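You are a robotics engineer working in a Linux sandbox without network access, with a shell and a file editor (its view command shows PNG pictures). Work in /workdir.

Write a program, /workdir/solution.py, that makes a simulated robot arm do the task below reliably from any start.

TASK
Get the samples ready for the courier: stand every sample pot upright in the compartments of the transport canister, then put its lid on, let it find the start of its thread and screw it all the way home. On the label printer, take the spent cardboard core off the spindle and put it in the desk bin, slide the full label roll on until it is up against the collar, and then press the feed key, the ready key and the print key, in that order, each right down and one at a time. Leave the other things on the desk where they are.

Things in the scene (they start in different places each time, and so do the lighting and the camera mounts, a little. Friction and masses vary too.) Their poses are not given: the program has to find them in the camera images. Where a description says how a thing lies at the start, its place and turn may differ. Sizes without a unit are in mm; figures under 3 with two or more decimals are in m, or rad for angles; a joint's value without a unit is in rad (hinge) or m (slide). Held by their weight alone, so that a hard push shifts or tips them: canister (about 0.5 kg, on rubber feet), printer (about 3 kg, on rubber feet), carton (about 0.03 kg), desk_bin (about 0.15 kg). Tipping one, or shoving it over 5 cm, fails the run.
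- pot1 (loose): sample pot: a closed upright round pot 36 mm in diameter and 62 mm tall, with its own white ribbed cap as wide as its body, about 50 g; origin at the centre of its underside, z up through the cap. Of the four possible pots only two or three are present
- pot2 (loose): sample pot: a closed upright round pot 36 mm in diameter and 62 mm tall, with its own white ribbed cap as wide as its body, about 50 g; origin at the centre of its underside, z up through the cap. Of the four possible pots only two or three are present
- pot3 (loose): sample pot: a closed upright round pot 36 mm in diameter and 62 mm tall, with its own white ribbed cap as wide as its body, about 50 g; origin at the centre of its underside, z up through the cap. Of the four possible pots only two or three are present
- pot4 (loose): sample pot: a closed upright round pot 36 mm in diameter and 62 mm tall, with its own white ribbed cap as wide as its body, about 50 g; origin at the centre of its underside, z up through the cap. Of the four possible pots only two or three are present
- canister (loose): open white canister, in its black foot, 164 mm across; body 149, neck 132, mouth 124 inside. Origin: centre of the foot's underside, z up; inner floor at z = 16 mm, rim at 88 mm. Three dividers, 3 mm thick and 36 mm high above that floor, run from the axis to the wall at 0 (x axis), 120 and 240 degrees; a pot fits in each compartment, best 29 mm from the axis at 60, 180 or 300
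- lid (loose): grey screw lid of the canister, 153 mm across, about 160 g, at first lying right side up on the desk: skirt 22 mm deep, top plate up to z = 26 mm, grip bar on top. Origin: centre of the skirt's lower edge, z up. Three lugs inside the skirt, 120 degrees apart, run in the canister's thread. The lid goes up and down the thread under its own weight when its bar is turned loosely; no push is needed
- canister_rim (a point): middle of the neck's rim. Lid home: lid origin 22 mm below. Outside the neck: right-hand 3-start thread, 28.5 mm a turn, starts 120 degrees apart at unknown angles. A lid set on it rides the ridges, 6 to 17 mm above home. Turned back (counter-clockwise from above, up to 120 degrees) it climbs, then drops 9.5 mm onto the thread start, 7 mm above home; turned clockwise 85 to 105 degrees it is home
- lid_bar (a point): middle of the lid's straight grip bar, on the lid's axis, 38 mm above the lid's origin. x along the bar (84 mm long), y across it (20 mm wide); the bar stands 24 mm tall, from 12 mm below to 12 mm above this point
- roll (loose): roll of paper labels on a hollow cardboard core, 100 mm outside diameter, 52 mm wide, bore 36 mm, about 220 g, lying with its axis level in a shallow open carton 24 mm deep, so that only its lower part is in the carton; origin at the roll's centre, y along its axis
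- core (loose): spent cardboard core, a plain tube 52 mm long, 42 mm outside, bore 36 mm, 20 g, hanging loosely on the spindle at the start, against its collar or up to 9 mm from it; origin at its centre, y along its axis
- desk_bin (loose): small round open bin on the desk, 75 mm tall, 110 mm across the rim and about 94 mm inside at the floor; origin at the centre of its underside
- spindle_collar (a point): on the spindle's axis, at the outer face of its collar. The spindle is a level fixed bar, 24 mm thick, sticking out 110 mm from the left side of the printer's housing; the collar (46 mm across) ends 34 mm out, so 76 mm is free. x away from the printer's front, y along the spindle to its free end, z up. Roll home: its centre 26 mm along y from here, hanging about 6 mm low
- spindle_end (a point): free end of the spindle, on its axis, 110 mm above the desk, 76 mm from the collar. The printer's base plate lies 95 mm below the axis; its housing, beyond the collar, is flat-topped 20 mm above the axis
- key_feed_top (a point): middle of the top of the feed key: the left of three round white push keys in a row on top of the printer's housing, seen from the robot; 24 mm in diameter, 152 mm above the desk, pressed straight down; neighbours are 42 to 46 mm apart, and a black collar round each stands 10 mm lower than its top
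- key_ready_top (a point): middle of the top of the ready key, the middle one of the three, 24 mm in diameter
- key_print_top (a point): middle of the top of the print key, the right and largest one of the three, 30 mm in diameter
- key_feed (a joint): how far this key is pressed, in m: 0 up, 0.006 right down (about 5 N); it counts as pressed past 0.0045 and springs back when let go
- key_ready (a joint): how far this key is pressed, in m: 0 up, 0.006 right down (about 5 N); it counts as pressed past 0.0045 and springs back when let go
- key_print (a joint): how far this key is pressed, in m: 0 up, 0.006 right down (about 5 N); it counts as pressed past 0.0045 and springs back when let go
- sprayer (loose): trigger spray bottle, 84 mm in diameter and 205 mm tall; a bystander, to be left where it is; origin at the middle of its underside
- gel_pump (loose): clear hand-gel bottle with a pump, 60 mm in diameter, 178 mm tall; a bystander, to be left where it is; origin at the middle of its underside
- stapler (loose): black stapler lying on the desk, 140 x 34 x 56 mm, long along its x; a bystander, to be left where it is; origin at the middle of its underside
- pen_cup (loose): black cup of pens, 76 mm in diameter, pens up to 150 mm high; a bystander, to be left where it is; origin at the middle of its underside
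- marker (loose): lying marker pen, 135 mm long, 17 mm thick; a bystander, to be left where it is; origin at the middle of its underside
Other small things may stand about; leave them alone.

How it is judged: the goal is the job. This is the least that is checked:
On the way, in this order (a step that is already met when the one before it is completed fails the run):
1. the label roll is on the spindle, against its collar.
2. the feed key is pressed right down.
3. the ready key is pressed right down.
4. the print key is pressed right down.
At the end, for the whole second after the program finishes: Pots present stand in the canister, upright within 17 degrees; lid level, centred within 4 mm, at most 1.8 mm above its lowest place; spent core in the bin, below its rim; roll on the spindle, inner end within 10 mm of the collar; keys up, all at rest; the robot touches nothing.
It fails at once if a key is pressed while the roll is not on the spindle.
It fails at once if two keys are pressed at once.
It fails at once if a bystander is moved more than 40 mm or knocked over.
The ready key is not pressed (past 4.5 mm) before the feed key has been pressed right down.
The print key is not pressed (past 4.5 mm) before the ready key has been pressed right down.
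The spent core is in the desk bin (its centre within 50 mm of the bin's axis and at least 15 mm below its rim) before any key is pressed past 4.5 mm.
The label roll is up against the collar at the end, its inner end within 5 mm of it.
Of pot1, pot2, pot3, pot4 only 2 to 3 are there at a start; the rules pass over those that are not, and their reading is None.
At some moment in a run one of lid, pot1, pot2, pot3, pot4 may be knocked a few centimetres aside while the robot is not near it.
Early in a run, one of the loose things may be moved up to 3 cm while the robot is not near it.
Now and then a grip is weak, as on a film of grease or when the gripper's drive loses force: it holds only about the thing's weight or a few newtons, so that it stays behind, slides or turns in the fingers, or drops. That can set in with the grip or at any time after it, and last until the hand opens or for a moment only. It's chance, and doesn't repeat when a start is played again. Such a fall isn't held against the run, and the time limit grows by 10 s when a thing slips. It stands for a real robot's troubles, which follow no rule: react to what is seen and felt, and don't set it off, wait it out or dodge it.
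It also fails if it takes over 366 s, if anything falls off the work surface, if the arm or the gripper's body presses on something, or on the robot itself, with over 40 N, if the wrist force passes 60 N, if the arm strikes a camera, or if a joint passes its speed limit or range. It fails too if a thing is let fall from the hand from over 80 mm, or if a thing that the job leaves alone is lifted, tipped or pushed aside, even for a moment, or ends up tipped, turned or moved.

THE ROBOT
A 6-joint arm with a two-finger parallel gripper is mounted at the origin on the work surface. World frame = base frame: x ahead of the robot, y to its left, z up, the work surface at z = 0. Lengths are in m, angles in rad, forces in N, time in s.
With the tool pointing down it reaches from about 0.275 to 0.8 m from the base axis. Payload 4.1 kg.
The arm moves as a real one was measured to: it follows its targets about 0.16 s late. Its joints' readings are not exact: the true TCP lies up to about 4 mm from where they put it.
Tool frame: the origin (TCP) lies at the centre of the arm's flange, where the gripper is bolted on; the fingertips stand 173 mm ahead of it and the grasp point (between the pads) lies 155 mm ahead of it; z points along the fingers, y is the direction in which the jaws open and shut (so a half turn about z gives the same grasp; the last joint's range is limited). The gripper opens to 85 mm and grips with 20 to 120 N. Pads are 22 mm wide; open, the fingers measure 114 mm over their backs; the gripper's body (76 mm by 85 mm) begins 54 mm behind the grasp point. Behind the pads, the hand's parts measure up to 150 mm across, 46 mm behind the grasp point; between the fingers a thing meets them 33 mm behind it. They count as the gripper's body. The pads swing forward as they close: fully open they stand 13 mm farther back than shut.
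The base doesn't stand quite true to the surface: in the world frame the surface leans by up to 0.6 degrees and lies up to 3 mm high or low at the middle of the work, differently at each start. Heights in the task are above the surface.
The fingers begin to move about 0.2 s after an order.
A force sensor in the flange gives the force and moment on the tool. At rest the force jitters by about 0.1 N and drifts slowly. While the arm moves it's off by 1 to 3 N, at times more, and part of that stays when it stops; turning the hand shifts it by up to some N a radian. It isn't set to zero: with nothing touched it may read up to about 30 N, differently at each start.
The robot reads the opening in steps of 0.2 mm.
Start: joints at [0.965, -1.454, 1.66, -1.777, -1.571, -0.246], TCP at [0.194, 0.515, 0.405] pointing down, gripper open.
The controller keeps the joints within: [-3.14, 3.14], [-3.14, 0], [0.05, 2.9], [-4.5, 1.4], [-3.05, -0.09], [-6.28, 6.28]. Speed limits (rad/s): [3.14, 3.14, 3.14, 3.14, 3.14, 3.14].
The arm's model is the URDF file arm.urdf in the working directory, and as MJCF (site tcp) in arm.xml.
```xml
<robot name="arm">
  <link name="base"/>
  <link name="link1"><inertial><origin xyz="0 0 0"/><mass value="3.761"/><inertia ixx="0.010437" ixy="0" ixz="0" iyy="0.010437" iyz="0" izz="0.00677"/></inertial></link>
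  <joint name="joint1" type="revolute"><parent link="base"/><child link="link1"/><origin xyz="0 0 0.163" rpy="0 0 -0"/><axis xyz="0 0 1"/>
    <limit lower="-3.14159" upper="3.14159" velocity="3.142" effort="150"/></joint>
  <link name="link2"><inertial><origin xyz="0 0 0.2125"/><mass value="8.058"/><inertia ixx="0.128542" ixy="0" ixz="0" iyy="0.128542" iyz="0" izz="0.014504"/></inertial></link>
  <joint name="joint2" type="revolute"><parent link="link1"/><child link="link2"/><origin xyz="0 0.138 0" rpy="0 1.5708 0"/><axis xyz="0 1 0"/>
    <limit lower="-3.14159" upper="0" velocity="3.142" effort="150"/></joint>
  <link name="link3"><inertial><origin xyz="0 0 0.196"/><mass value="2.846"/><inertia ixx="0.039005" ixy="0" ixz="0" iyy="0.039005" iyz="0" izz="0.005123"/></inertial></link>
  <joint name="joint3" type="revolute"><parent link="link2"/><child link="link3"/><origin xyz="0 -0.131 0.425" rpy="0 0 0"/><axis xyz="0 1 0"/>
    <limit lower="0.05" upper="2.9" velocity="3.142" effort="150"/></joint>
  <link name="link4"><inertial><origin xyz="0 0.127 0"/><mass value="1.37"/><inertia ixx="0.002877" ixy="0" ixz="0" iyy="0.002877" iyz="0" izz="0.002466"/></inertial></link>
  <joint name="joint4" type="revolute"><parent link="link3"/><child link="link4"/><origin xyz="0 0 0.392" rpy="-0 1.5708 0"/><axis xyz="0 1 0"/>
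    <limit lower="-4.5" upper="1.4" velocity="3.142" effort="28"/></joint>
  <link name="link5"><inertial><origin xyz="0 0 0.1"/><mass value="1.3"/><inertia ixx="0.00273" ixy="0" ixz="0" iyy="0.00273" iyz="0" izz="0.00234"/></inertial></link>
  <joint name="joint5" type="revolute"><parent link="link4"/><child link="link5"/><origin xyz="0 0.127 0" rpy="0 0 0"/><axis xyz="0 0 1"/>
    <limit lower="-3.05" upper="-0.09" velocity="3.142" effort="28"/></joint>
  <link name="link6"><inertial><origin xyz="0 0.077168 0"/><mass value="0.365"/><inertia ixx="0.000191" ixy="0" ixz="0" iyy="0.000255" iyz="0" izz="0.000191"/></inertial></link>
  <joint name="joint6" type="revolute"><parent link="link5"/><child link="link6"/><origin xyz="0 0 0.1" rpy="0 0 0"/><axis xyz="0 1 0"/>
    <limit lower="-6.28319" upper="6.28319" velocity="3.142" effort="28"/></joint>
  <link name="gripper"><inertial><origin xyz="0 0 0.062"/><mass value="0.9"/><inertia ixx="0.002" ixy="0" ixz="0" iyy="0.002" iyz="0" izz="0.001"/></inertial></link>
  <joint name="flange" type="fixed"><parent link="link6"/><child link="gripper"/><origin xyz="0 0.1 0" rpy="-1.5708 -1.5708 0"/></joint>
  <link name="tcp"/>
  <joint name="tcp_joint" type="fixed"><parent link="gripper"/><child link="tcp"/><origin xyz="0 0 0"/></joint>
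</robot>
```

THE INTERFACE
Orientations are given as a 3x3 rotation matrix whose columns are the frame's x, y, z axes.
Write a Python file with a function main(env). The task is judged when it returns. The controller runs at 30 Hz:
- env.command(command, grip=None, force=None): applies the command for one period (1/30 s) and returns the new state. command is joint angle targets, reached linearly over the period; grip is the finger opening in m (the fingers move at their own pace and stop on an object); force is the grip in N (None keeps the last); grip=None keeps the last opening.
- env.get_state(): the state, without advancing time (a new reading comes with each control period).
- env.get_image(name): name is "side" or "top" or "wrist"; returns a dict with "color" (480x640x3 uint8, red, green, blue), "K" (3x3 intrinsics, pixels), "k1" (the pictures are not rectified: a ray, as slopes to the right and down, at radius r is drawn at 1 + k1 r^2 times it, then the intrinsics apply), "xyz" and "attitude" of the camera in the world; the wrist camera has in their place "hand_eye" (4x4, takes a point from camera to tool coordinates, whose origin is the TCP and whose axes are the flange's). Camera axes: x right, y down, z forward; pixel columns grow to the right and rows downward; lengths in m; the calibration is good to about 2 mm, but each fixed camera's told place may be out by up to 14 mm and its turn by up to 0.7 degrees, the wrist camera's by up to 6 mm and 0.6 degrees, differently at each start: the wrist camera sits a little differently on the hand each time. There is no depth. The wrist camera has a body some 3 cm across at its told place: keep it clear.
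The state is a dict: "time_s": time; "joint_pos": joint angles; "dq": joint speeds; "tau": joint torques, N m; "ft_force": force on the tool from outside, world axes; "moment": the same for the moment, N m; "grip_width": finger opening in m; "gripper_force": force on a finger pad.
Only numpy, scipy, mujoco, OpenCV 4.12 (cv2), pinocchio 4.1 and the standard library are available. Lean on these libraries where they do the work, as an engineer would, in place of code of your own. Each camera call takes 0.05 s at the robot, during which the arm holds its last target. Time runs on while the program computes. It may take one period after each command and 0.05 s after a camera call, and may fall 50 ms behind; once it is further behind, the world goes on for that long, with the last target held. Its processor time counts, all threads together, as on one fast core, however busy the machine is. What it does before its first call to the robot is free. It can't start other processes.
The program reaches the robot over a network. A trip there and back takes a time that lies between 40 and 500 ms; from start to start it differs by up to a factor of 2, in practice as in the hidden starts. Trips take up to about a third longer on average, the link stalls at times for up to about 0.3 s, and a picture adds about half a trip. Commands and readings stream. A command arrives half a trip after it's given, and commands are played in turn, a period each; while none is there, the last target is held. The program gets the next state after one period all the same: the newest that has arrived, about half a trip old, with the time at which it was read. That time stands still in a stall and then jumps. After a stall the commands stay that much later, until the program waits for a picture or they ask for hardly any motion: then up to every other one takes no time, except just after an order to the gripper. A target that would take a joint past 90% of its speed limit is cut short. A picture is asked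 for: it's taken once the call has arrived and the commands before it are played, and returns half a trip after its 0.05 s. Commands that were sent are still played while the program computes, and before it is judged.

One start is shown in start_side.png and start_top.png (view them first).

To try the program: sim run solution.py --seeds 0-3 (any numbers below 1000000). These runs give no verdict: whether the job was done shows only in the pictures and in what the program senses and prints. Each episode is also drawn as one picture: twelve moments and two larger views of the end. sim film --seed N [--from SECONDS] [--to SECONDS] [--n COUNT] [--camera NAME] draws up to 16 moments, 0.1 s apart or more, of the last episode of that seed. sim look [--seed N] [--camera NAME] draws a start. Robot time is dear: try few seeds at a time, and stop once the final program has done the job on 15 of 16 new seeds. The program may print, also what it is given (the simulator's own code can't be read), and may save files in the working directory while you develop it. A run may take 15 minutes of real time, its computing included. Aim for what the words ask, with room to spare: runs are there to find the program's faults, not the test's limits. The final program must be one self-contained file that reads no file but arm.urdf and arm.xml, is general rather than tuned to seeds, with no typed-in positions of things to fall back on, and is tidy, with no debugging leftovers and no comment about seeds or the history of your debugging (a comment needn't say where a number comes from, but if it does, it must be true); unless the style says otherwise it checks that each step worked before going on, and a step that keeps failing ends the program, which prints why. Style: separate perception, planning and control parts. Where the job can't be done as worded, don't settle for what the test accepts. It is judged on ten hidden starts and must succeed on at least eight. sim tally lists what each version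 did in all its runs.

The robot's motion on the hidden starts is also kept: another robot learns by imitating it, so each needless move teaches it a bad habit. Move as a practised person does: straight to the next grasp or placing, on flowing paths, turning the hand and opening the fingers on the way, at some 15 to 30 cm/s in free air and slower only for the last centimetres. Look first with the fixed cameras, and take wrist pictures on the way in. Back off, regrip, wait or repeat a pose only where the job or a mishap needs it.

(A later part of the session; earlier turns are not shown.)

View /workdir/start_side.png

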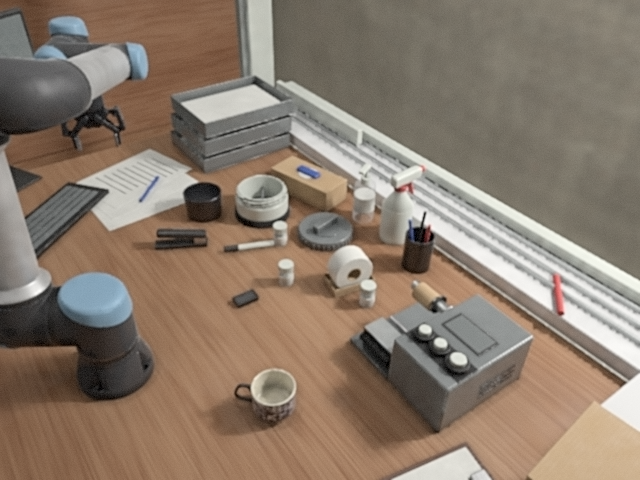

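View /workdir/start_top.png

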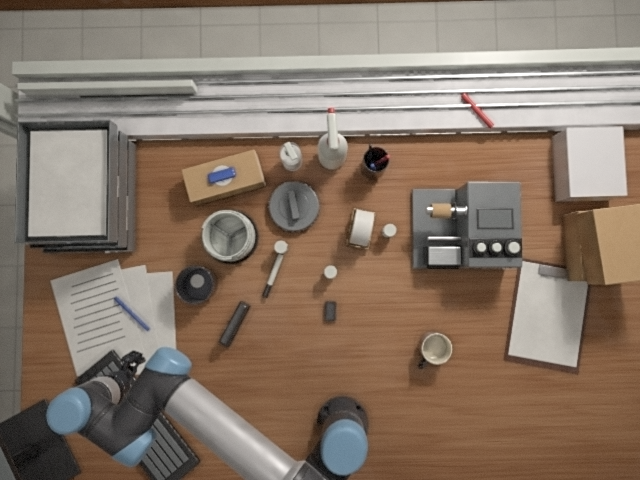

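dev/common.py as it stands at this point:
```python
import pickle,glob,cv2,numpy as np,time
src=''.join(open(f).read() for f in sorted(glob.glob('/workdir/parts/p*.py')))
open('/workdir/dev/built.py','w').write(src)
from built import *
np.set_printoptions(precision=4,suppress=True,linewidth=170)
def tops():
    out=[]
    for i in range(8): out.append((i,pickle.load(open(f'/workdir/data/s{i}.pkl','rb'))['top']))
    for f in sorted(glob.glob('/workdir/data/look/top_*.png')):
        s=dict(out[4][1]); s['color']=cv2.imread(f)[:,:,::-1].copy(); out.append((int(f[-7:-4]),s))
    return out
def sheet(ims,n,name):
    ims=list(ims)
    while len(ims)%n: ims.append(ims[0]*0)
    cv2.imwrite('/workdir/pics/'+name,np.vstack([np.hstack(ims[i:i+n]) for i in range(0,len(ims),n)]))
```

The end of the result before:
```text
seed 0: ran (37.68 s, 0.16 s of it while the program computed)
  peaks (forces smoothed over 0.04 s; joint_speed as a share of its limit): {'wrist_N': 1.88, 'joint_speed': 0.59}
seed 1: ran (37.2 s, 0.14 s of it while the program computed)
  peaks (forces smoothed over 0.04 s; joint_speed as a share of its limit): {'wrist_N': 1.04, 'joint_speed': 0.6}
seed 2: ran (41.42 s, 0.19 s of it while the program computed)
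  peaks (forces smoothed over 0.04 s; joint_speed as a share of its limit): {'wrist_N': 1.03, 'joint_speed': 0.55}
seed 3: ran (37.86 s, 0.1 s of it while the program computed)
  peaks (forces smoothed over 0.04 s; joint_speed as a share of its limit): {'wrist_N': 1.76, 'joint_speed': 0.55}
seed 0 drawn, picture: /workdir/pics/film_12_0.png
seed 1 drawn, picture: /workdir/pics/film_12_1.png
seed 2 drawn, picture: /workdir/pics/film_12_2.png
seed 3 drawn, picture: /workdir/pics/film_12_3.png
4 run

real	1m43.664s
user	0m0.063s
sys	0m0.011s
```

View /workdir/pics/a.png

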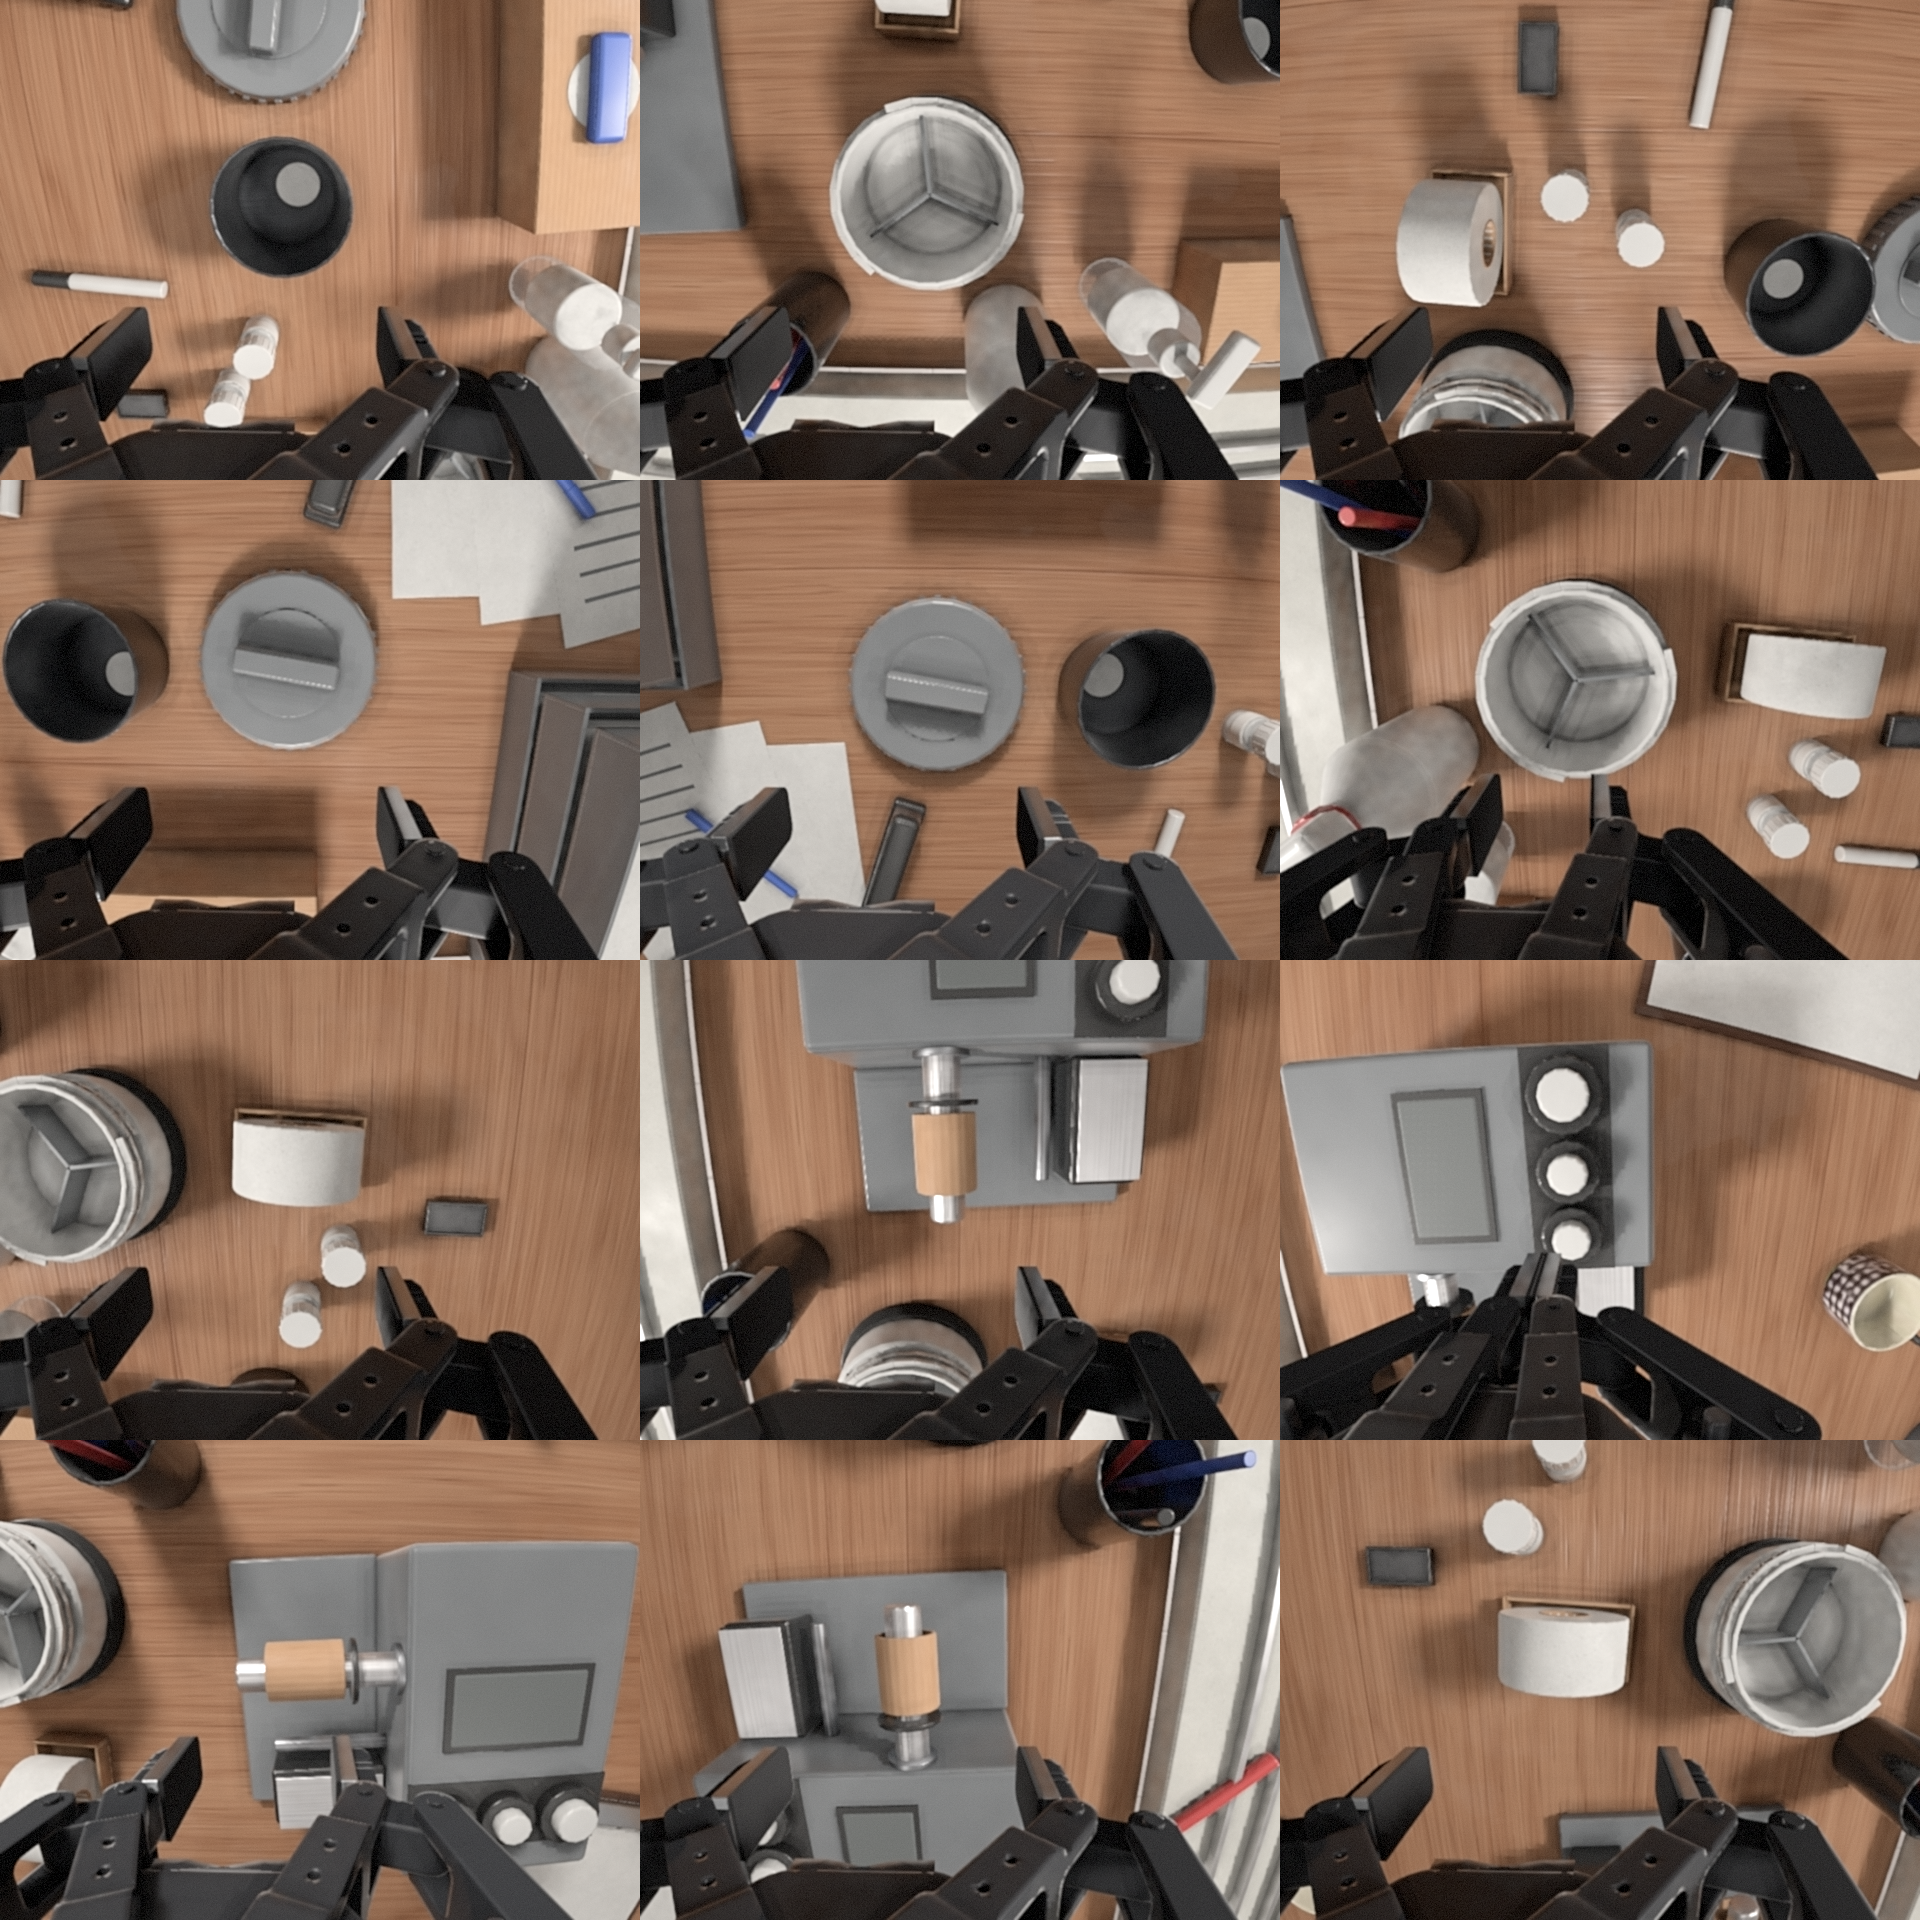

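```bash
cd /workdir/dev; ln -sf ../arm.urdf .; cat > ba.py <<'E'
from common import *
import sys
k=Kinematics()
def delta(x):
    T=np.eye(4); T[:3,:3]=Rotation.from_rotvec(x[3:6]).as_matrix(); return T
for sd in range(4):
    d=pickle.load(open(f'../data/g{sd}.pkl','rb')); L=d['log']
    sift=cv2.SIFT_create(contrastThreshold=0.015); F=[]
    mask=np.zeros((480,640),'u1'); mask[:280]=1
    for n,im,s in L:
        kp,de=sift.detectAndCompute(cv2.cvtColor(im['color'],cv2.COLOR_RGB2GRAY),mask)
        F.append((np.array([p.pt for p in kp])-.25,de))
    K=L[0][1]['K'];k1=L[0][1]['k1'];HE=np.array(L[0][1]['hand_eye'])
    I=[];J=[];A=[];B=[]
    for i in range(len(L)):
        for j in range(i):
            for m,n in cv2.BFMatcher().knnMatch(F[i][1],F[j][1],2):
                if m.distance<.72*n.distance: I.append(i);J.append(j);A.append(F[i][0][m.queryIdx]);B.append(F[j][0][m.trainIdx])
    I,J=np.array(I),np.array(J)
    und=lambda p: cv2.undistortPoints(np.array(p).reshape(-1,1,2),K,np.array([k1,0,0,0])).reshape(-1,2)
    A,B=und(A),und(B)
    def he(x):
        H=HE.copy(); H[:3,3]+=x[:3]; H[:3,:3]=Rotation.from_rotvec(x[3:6]).as_matrix()@H[:3,:3]; return H
    def res(x,pts=False):
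        T=np.array([k.frame(s['joint_pos']+np.r_[0,x[7:11],0])@he(x) for _,_,s in L])
        a=np.einsum('nij,nj->ni',T[I,:3,:3],np.c_[A*(1+x[6]),np.ones(len(A))]); b=np.einsum('nij,nj->ni',T[J,:3,:3],np.c_[B*(1+x[6]),np.ones(len(A))])
        a/=np.linalg.norm(a,axis=1)[:,None]; b/=np.linalg.norm(b,axis=1)[:,None]
        t=T[J,:3,3]-T[I,:3,3]; n=np.cross(a,b); nn=np.linalg.norm(n,axis=1)
        if pts: return T[I,:3,3]+a*((np.cross(t,b)*n).sum(1)/nn**2)[:,None]
        return 379*(n*t).sum(1)/np.sqrt((np.cross(t,a)**2).sum(1)+(np.cross(t,b)**2).sum(1))
    P=res(np.zeros(11),True); ok=(abs(res(np.zeros(11)))<20)&(P[:,2]>-.03)&(P[:,2]<.2)
    for pri in (np.r_[[.01]*3,[.02]*3,1e-6,[1e-6]*4],np.r_[[.01]*3,[.02]*3,.01,[.003]*4],np.r_[[.01]*3,[.02]*3,1e-6,[.003]*4]):
        x=np.zeros(11)
        for fs in (5,1,.4):
            x=least_squares(lambda x:np.r_[res(x)[ok],.3*x/pri],x,loss='cauchy',f_scale=fs,x_scale=pri).x
        r=res(x)[ok]; print(sd,ok.sum(),(abs(r)<1).sum(),'%.2f'%np.median(abs(r)),x[:3]*1e3,x[3:6]/DEG,'f %.4f'%x[6],x[7:]/DEG)
    P=res(x,True)[ok][abs(r)<.5]; P=P[abs(P[:,2])<.012]
    pl=least_squares(lambda c:P[:,2]-c[0]-c[1]*(P[:,0]-.5)-c[2]*P[:,1],[0,0,0],loss='cauchy',f_scale=.001).x; print('  plane',pl)
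    d['he']=he(x); d['dq']=np.r_[0,x[7:11],0]; d['plane']=pl; pickle.dump(d,open(f'../data/g{sd}.pkl','wb'))
E
python ba.py; python -c "
from common import *
ims=[]
for sd in range(4):
  L=pickle.load(open(f'../data/g{sd}.pkl','rb'))['log']
  ims+=[cv2.resize(L[i][1]['color'][70:310,170:410,::-1],None,fx=2,fy=2,interpolation=cv2.INTER_CUBIC) for i in (2,6,12,11)]
sheet(ims,4,'a.png')"
```

View /workdir/pics/a.png

```text
0 919 540 0.74 [ 4.2093 -3.833  -0.1191] [-0.3934  0.2049 -0.3055] f -0.0000 [ 0.  0.  0. -0.]
0 919 560 0.70 [ 4.2412 -3.3958 -0.6498] [-0.3248  0.1973 -0.2273] f -0.0033 [ 0.0576  0.0093  0.3306 -0.2429]
0 919 556 0.70 [ 3.8119 -3.518  -0.7306] [-0.3425  0.219  -0.2349] f -0.0000 [ 0.053  -0.0012  0.3516 -0.234 ]
  plane [ 0.0055 -0.0001  0.0037]
1 698 387 0.80 [2.2642 1.799  0.0266] [-0.1853  0.3662 -0.3527] f 0.0000 [ 0.  0.  0. -0.]
1 698 397 0.75 [2.5247 2.3713 0.2557] [-0.1232  0.2908 -0.1764] f 0.0014 [ 0.0265  0.1386  0.0366 -0.281 ]
1 698 396 0.76 [2.6607 2.3956 0.2197] [-0.1191  0.2875 -0.1761] f 0.0000 [ 0.0276  0.1441  0.0297 -0.2821]
  plane [ 0.0017 -0.0077 -0.0035]
2 1033 546 0.91 [ 3.9944 -2.0013 -0.0323] [ 0.3035  0.3193 -0.7184] f -0.0000 [ 0.  0.  0. -0.]
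2 1033 544 0.91 [ 5.4486 -1.7569 -0.8561] [ 0.345   0.2476 -0.6837] f -0.0133 [-0.0333  0.2892 -0.0682 -0.1179]
2 1033 548 0.91 [ 4.5623 -1.9305 -0.5756] [ 0.3201  0.2087 -0.7061] f -0.0000 [-0.1214  0.1893  0.0576 -0.0878]
  plane [-0.001   0.0033  0.0085]
3 886 492 0.86 [ 1.3336 -2.3587  0.0205] [-0.2117  0.0753 -0.6099] f -0.0000 [0. 0. 0. 0.]
3 886 505 0.77 [ 2.3783 -1.6731 -1.1292] [-0.1305  0.0258 -0.3611] f -0.0114 [ 1.5672  0.0121 -0.0539 -0.2893]
3 886 505 0.79 [ 1.444  -1.9225 -0.5532] [-0.1828  0.0211 -0.3178] f -0.0000 [ 1.5785  0.0193 -0.0053 -0.3754]
  plane [-0.0099  0.001  -0.001 ]
```

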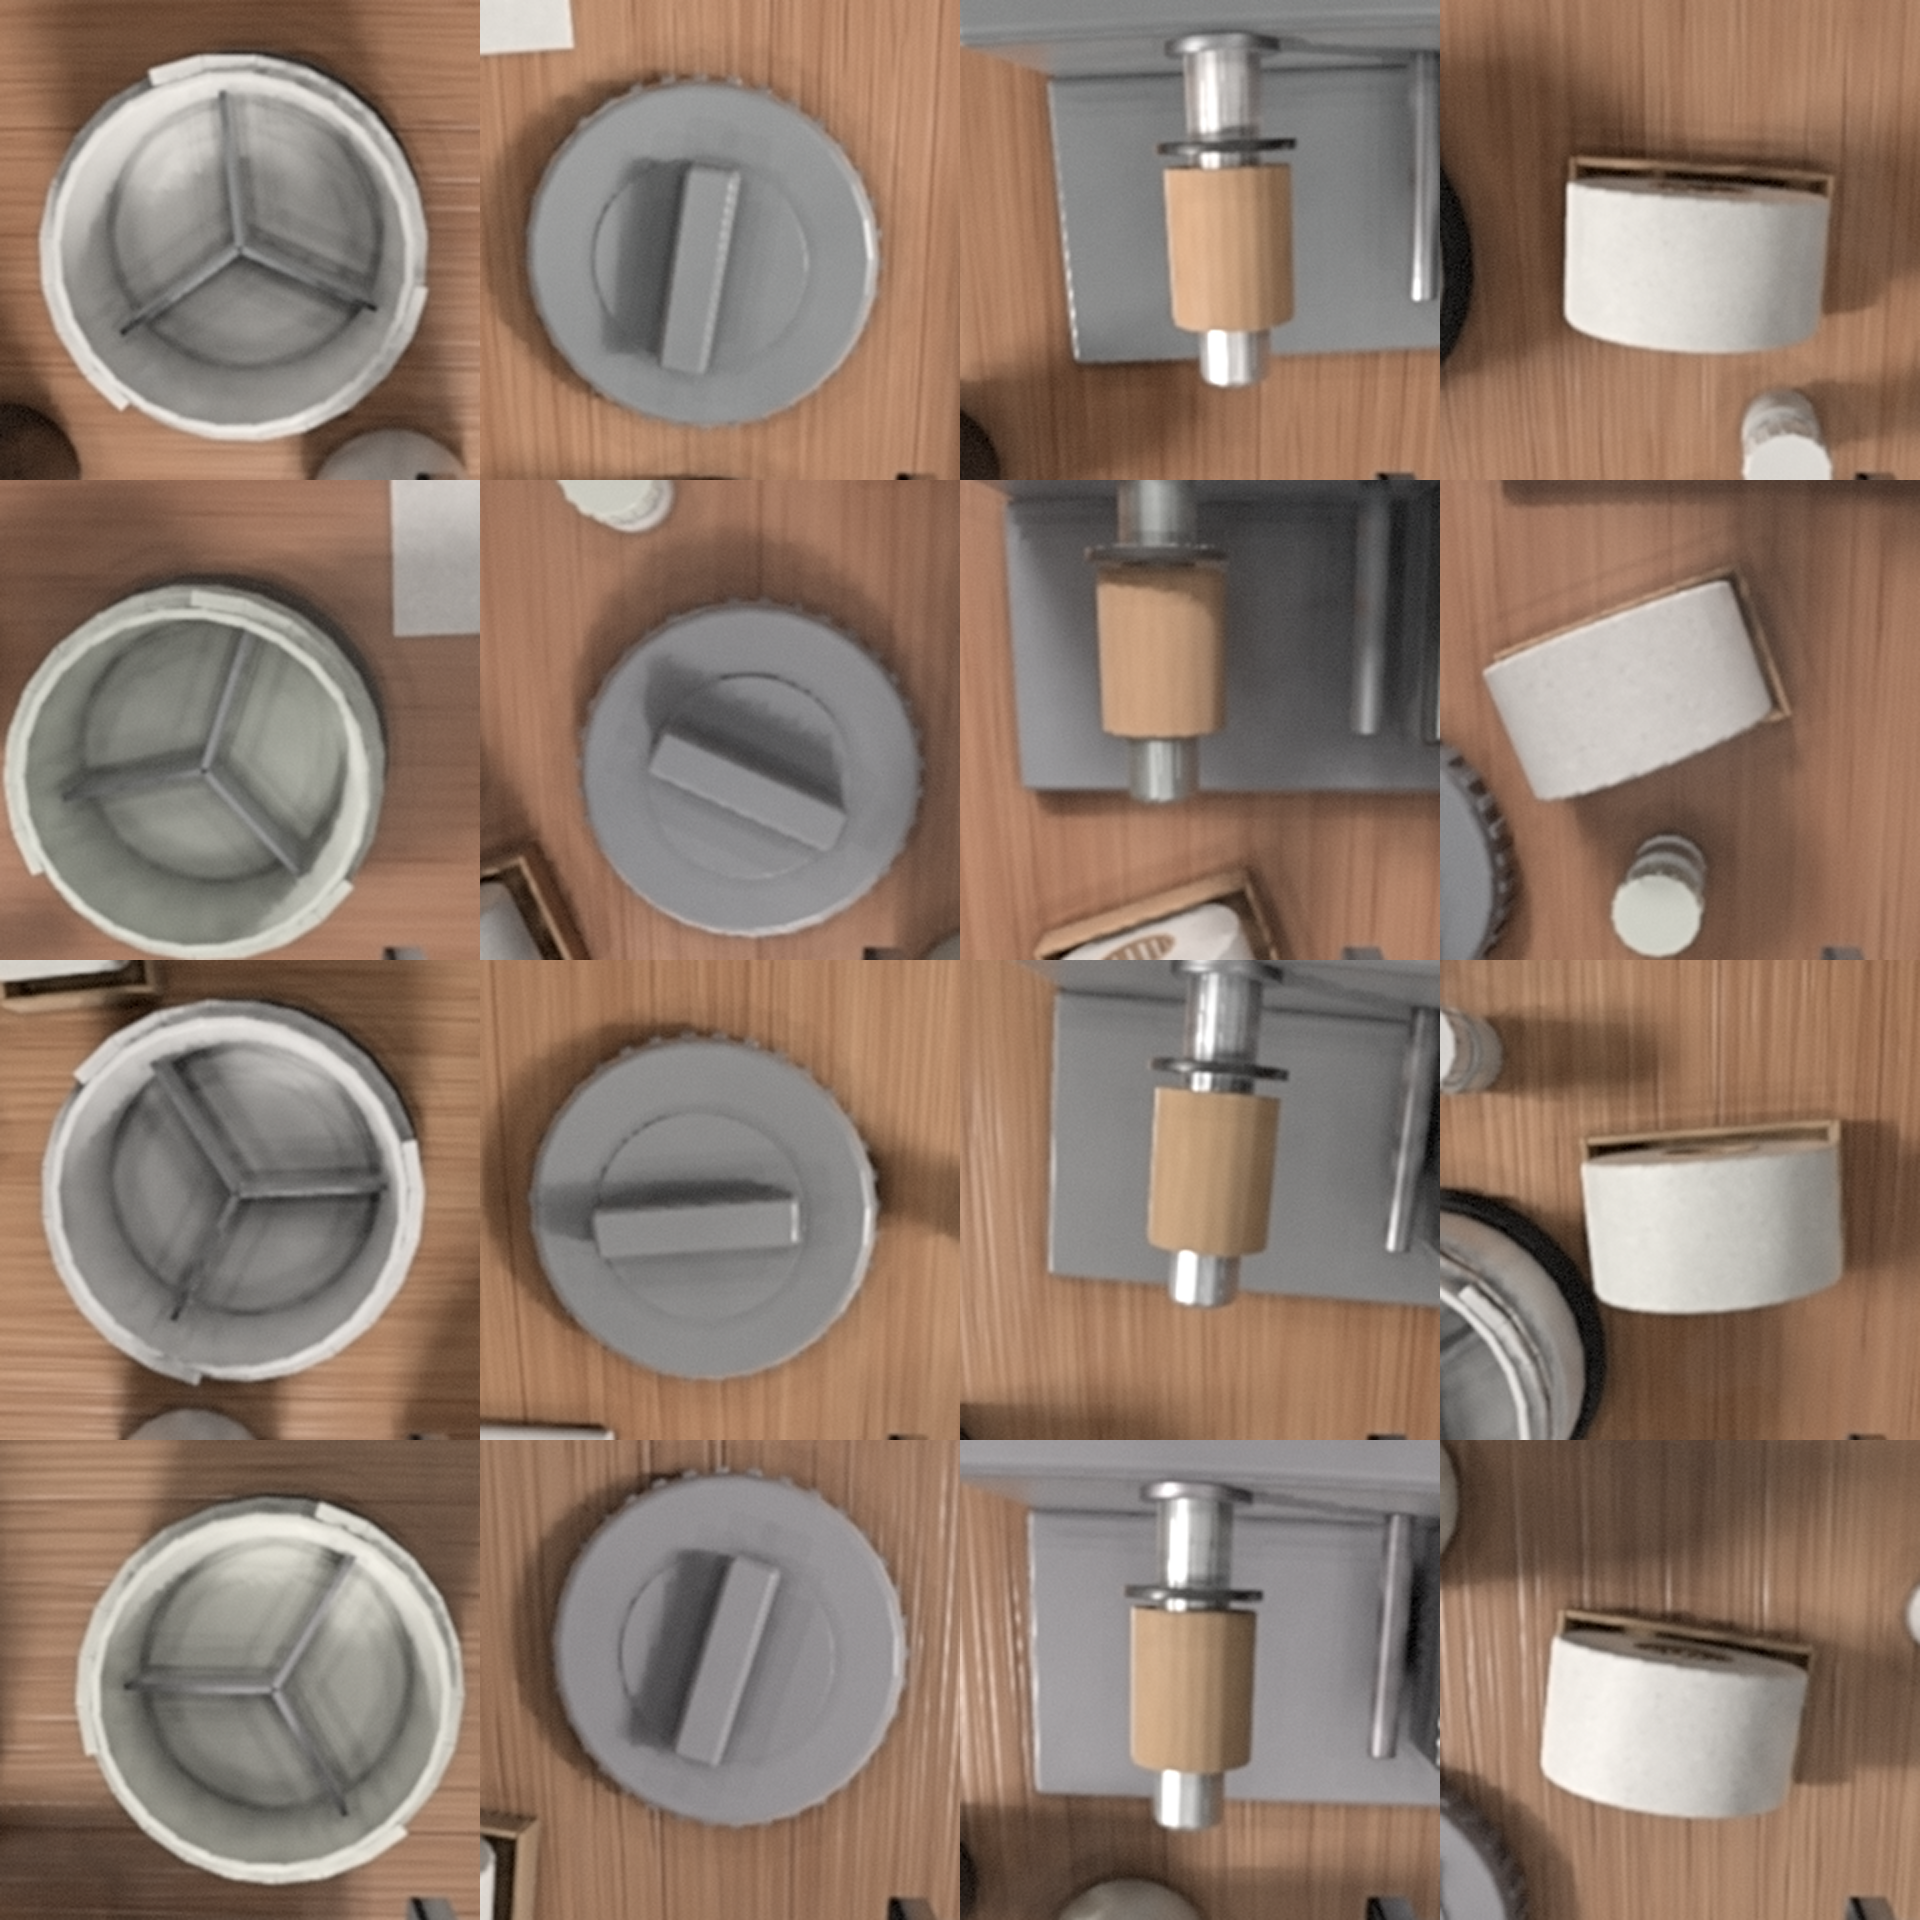

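```bash
cd /workdir/dev; cat > t3.py <<'E'
from common import *
ims=[]
for sd,i in ((0,5),(1,6),(2,11),(1,9)):
    d=pickle.load(open(f'../data/g{sd}.pkl','rb')); n,im,s=d['log'][i]; w=s['grip_width']; print(w)
    p=Picture(im,d['he']); S=6
    big=cv2.resize((255*(im['color'][:,:,::-1]/255.)**.6).astype('u1'),None,fx=S,fy=S,interpolation=cv2.INTER_CUBIC)
    tip=GRASP_DEPTH+tip_reach(w)
    for sg in (-1,1):
        P=np.array([[.011,sg*w/2,tip-.0375],[.011,sg*w/2,tip],[.011,sg*(w/2+.007),tip],[.011,sg*w/2,tip],[-.011,sg*w/2,tip],[-.011,sg*w/2,tip-.0375]])
        u=((p.project(P)+.5)*S-.5).round().astype(int); cv2.polylines(big,[u],False,(0,255,0),1)
        c=u[1]; ims.append(big[c[1]-80:c[1]+620,c[0]-240-80*(sg<0):c[0]+240-80*(sg<0)])
sheet(ims,4,'a.png')
k=Kinematics()
d=pickle.load(open(f'../data/g2.pkl','rb'))
for n,im,s in d['log']: print(n,s['time_s'],k.pose(s['joint_pos']),s['ft_force'],s['moment'],s['grip_width'],s['gripper_force'])
for q,s in d['states'][:110:3]: print('%.2f'%s['time_s'],k.pose(q)[:3],k.pose(s['joint_pos'])[:3],s['ft_force'])
E
python t3.py
```

View /workdir/pics/a.png

```text
0.085428
0.085428
0.08505
0.035910000000000004
start 1.9583 [ 0.1936  0.5148  0.2497  1.211  -0.    ] [ -0.7624  -6.6684 -26.6402] [ 0.2249  0.3553 -0.1017] 0.085428 0.0
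bin 4.4667 [0.3096 0.2921 0.24   1.5    0.    ] [ -0.0402  -6.2445 -26.1748] [ 0.1125  0.3925 -0.0981] 0.085428 0.0
can 7.475 [0.67   0.048  0.24   3.1416 0.    ] [ -3.5518  -3.8182 -26.4061] [-0.3784 -0.0011  0.0424] 0.085428 0.0
pot 9.3917 [ 0.649  -0.093   0.23    3.1416  0.    ] [ -1.8336  -3.7885 -26.8301] [-0.3848  0.0113  0.0211] 0.085428 0.0
pot 12.1417 [0.6373 0.2698 0.23   2.     0.    ] [  0.1936  -5.9661 -26.3724] [-0.0925  0.383  -0.0843] 0.085428 0.0
lid 14.25 [ 0.508   0.288   0.23    3.1415 -0.    ] [ -1.2925  -4.0461 -27.1663] [-0.3833  0.0206  0.0204] 0.085428 0.0
lid 16.5667 [0.488  0.268  0.23   1.5708 0.    ] [  0.4633  -6.198  -26.7767] [ 0.0851  0.3987 -0.0882] 0.085428 0.0
lid 18.8833 [ 0.468  0.288  0.23   0.    -0.   ] [ -2.6127  -8.0217 -26.9429] [ 0.4734 -0.0608 -0.0304] 0.085428 0.0
lid 21.175 [ 0.488   0.308   0.23   -1.5707 -0.    ] [ -4.8198  -5.553  -26.6713] [ 0.0098 -0.4595  0.0867] 0.085428 0.0
can 23.6333 [ 0.65    0.068   0.23   -1.5708 -0.    ] [ -5.243   -5.6109 -26.2464] [ 0.0071 -0.4439  0.0919] 0.035910000000000004 0.0
can 25.95 [ 0.63    0.048   0.3    -0.0001  0.    ] [ -2.3916  -8.1034 -27.0549] [ 0.4716 -0.0607 -0.0273] 0.020034 0.0
roll 28.3 [ 0.515  -0.01    0.23   -1.5708 -0.    ] [ -4.0115  -5.4059 -26.58  ] [ 0.002  -0.4468  0.0881] 0.08505 0.0
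sp 30.75 [ 0.604  -0.29    0.24   -1.5708  0.    ] [ -4.8695  -5.6527 -26.6538] [ 0.0024 -0.4539  0.0902] 0.08505 0.0
key 32.825 [ 0.494  -0.44    0.25   -1.5708 -0.    ] [ -5.2396  -6.1412 -26.6893] [ 0.0026 -0.4609  0.099 ] 0.0 0.0
sp 35.1667 [ 0.584 -0.31   0.24  -0.     0.   ] [ -3.3285  -8.7312 -27.0037] [ 0.4795 -0.0702 -0.0446] 0.051975 0.0
sp 37.4833 [ 0.604  -0.33    0.24    1.5708 -0.    ] [ -0.2877  -5.2827 -26.68  ] [ 0.0661  0.3915 -0.0821] 0.08505 0.0
roll 39.9333 [ 0.515  -0.05    0.23    1.5708 -0.    ] [ -0.5554  -6.7969 -27.3459] [ 0.0862  0.4031 -0.1103] 0.08505 0.0
2.18 [0.1937 0.5147 0.2497] [0.1936 0.5148 0.2497] [ -0.5725  -6.714  -26.5131]
2.28 [0.1949 0.5124 0.2496] [0.1936 0.5148 0.2497] [ -0.6704  -6.883  -26.4641]
2.38 [0.1996 0.5033 0.2492] [0.1936 0.5148 0.2497] [ -0.7244  -6.629  -26.775 ]
2.48 [0.2085 0.4862 0.2485] [0.1936 0.5148 0.2497] [ -0.7868  -6.6008 -26.6438]
2.58 [0.2206 0.4629 0.2474] [0.1936 0.5148 0.2497] [ -0.8908  -6.8558 -26.648 ]
2.68 [0.2335 0.4381 0.2464] [0.1938 0.5145 0.2497] [ -1.2238  -6.3949 -26.3055]
2.77 [0.2464 0.4133 0.2453] [0.1947 0.5127 0.2496] [ -0.6969  -5.7012 -26.7677]
2.88 [0.2594 0.3885 0.2442] [0.199  0.5046 0.2492] [ -1.9592  -4.9898 -27.2218]
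2.98 [0.2723 0.3637 0.2431] [0.2067 0.4902 0.2486] [ -1.0176  -6.0466 -26.9041]
3.08 [0.2852 0.3389 0.242 ] [0.2176 0.4697 0.2478] [ -0.4971  -6.321  -26.8627]
3.18 [0.2968 0.3165 0.2411] [0.23   0.4463 0.2469] [ -0.489   -6.8987 -26.0795]
3.28 [0.3049 0.3011 0.2404] [0.2428 0.4219 0.2459] [ -0.2804  -6.4874 -27.5442]
3.38 [0.3088 0.2935 0.2401] [0.2557 0.3972 0.2448] [ -0.6398  -6.6139 -26.5899]
3.48 [0.3096 0.2921 0.24  ] [0.2686 0.3724 0.2437] [ -1.1169  -6.4401 -26.6001]
4.53 [0.3099 0.2919 0.24  ] [0.3096 0.2921 0.24  ] [ -0.0298  -6.1567 -25.9877]
4.62 [0.3133 0.2895 0.24  ] [0.3096 0.2921 0.24  ] [  0.1348  -6.2154 -26.2106]
4.72 [0.323  0.2829 0.24  ] [0.3096 0.292  0.24  ] [  0.0621  -6.3989 -25.9239]
4.83 [0.3393 0.272  0.24  ] [0.3096 0.2921 0.24  ] [  0.2291  -6.2665 -25.8976]
4.93 [0.3609 0.2573 0.24  ] [0.3096 0.292  0.24  ] [  0.0605  -6.3741 -25.9044]
5.03 [0.3841 0.2416 0.24  ] [0.31   0.2918 0.24  ] [ -0.1603  -5.9561 -26.5949]
5.13 [0.4073 0.2259 0.24  ] [0.3132 0.2896 0.24  ] [ -1.7025  -6.3054 -26.7519]
5.23 [0.4304 0.2102 0.24  ] [0.3213 0.2843 0.24  ] [ -1.6504  -5.3775 -27.046 ]
5.33 [0.4536 0.1945 0.24  ] [0.3354 0.2749 0.2401] [ -1.5864  -5.3701 -27.5062]
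5.43 [0.4768 0.1788 0.24  ] [0.3547 0.2621 0.2401] [ -1.5706  -5.2065 -26.4274]
5.53 [0.5    0.1631 0.24  ] [0.3748 0.2486 0.2402] [ -2.5021  -5.3259 -27.1687]
5.63 [0.5232 0.1474 0.24  ] [0.3995 0.232  0.2402] [ -1.233   -5.1256 -26.8299]
5.72 [0.5464 0.1317 0.24  ] [0.4207 0.2177 0.2402] [ -0.0252  -5.5064 -26.0273]
5.83 [0.5696 0.116  0.24  ] [0.4457 0.2007 0.2402] [ -0.5815  -4.3816 -26.8288]
5.93 [0.5927 0.1003 0.24  ] [0.4689 0.185  0.2403] [ -1.6326  -6.3755 -27.6019]
6.03 [0.6159 0.0846 0.24  ] [0.4921 0.1692 0.2403] [ -2.1455  -4.0795 -25.8177]
6.13 [0.638  0.0697 0.24  ] [0.5153 0.1535 0.2403] [ -1.406   -5.0206 -26.9846]
6.23 [0.6549 0.0582 0.24  ] [0.5385 0.1378 0.2403] [ -1.1304  -4.7546 -26.8672]
6.33 [0.6654 0.0511 0.24  ] [0.5617 0.122  0.2404] [ -1.2577  -3.6953 -27.3686]
6.43 [0.6696 0.0483 0.24  ] [0.5849 0.1063 0.2404] [ -1.6767  -4.3703 -26.9913]
6.53 [0.67  0.048 0.24 ] [0.6061 0.0919 0.2404] [ -0.9865  -4.8445 -27.5496]
7.58 [0.6698 0.0468 0.2399] [0.67  0.048 0.24 ] [ -3.1368  -3.638  -26.617 ]
7.67 [0.6687 0.0394 0.2394] [0.67  0.048 0.24 ] [ -3.2281  -3.8798 -26.4772]
```

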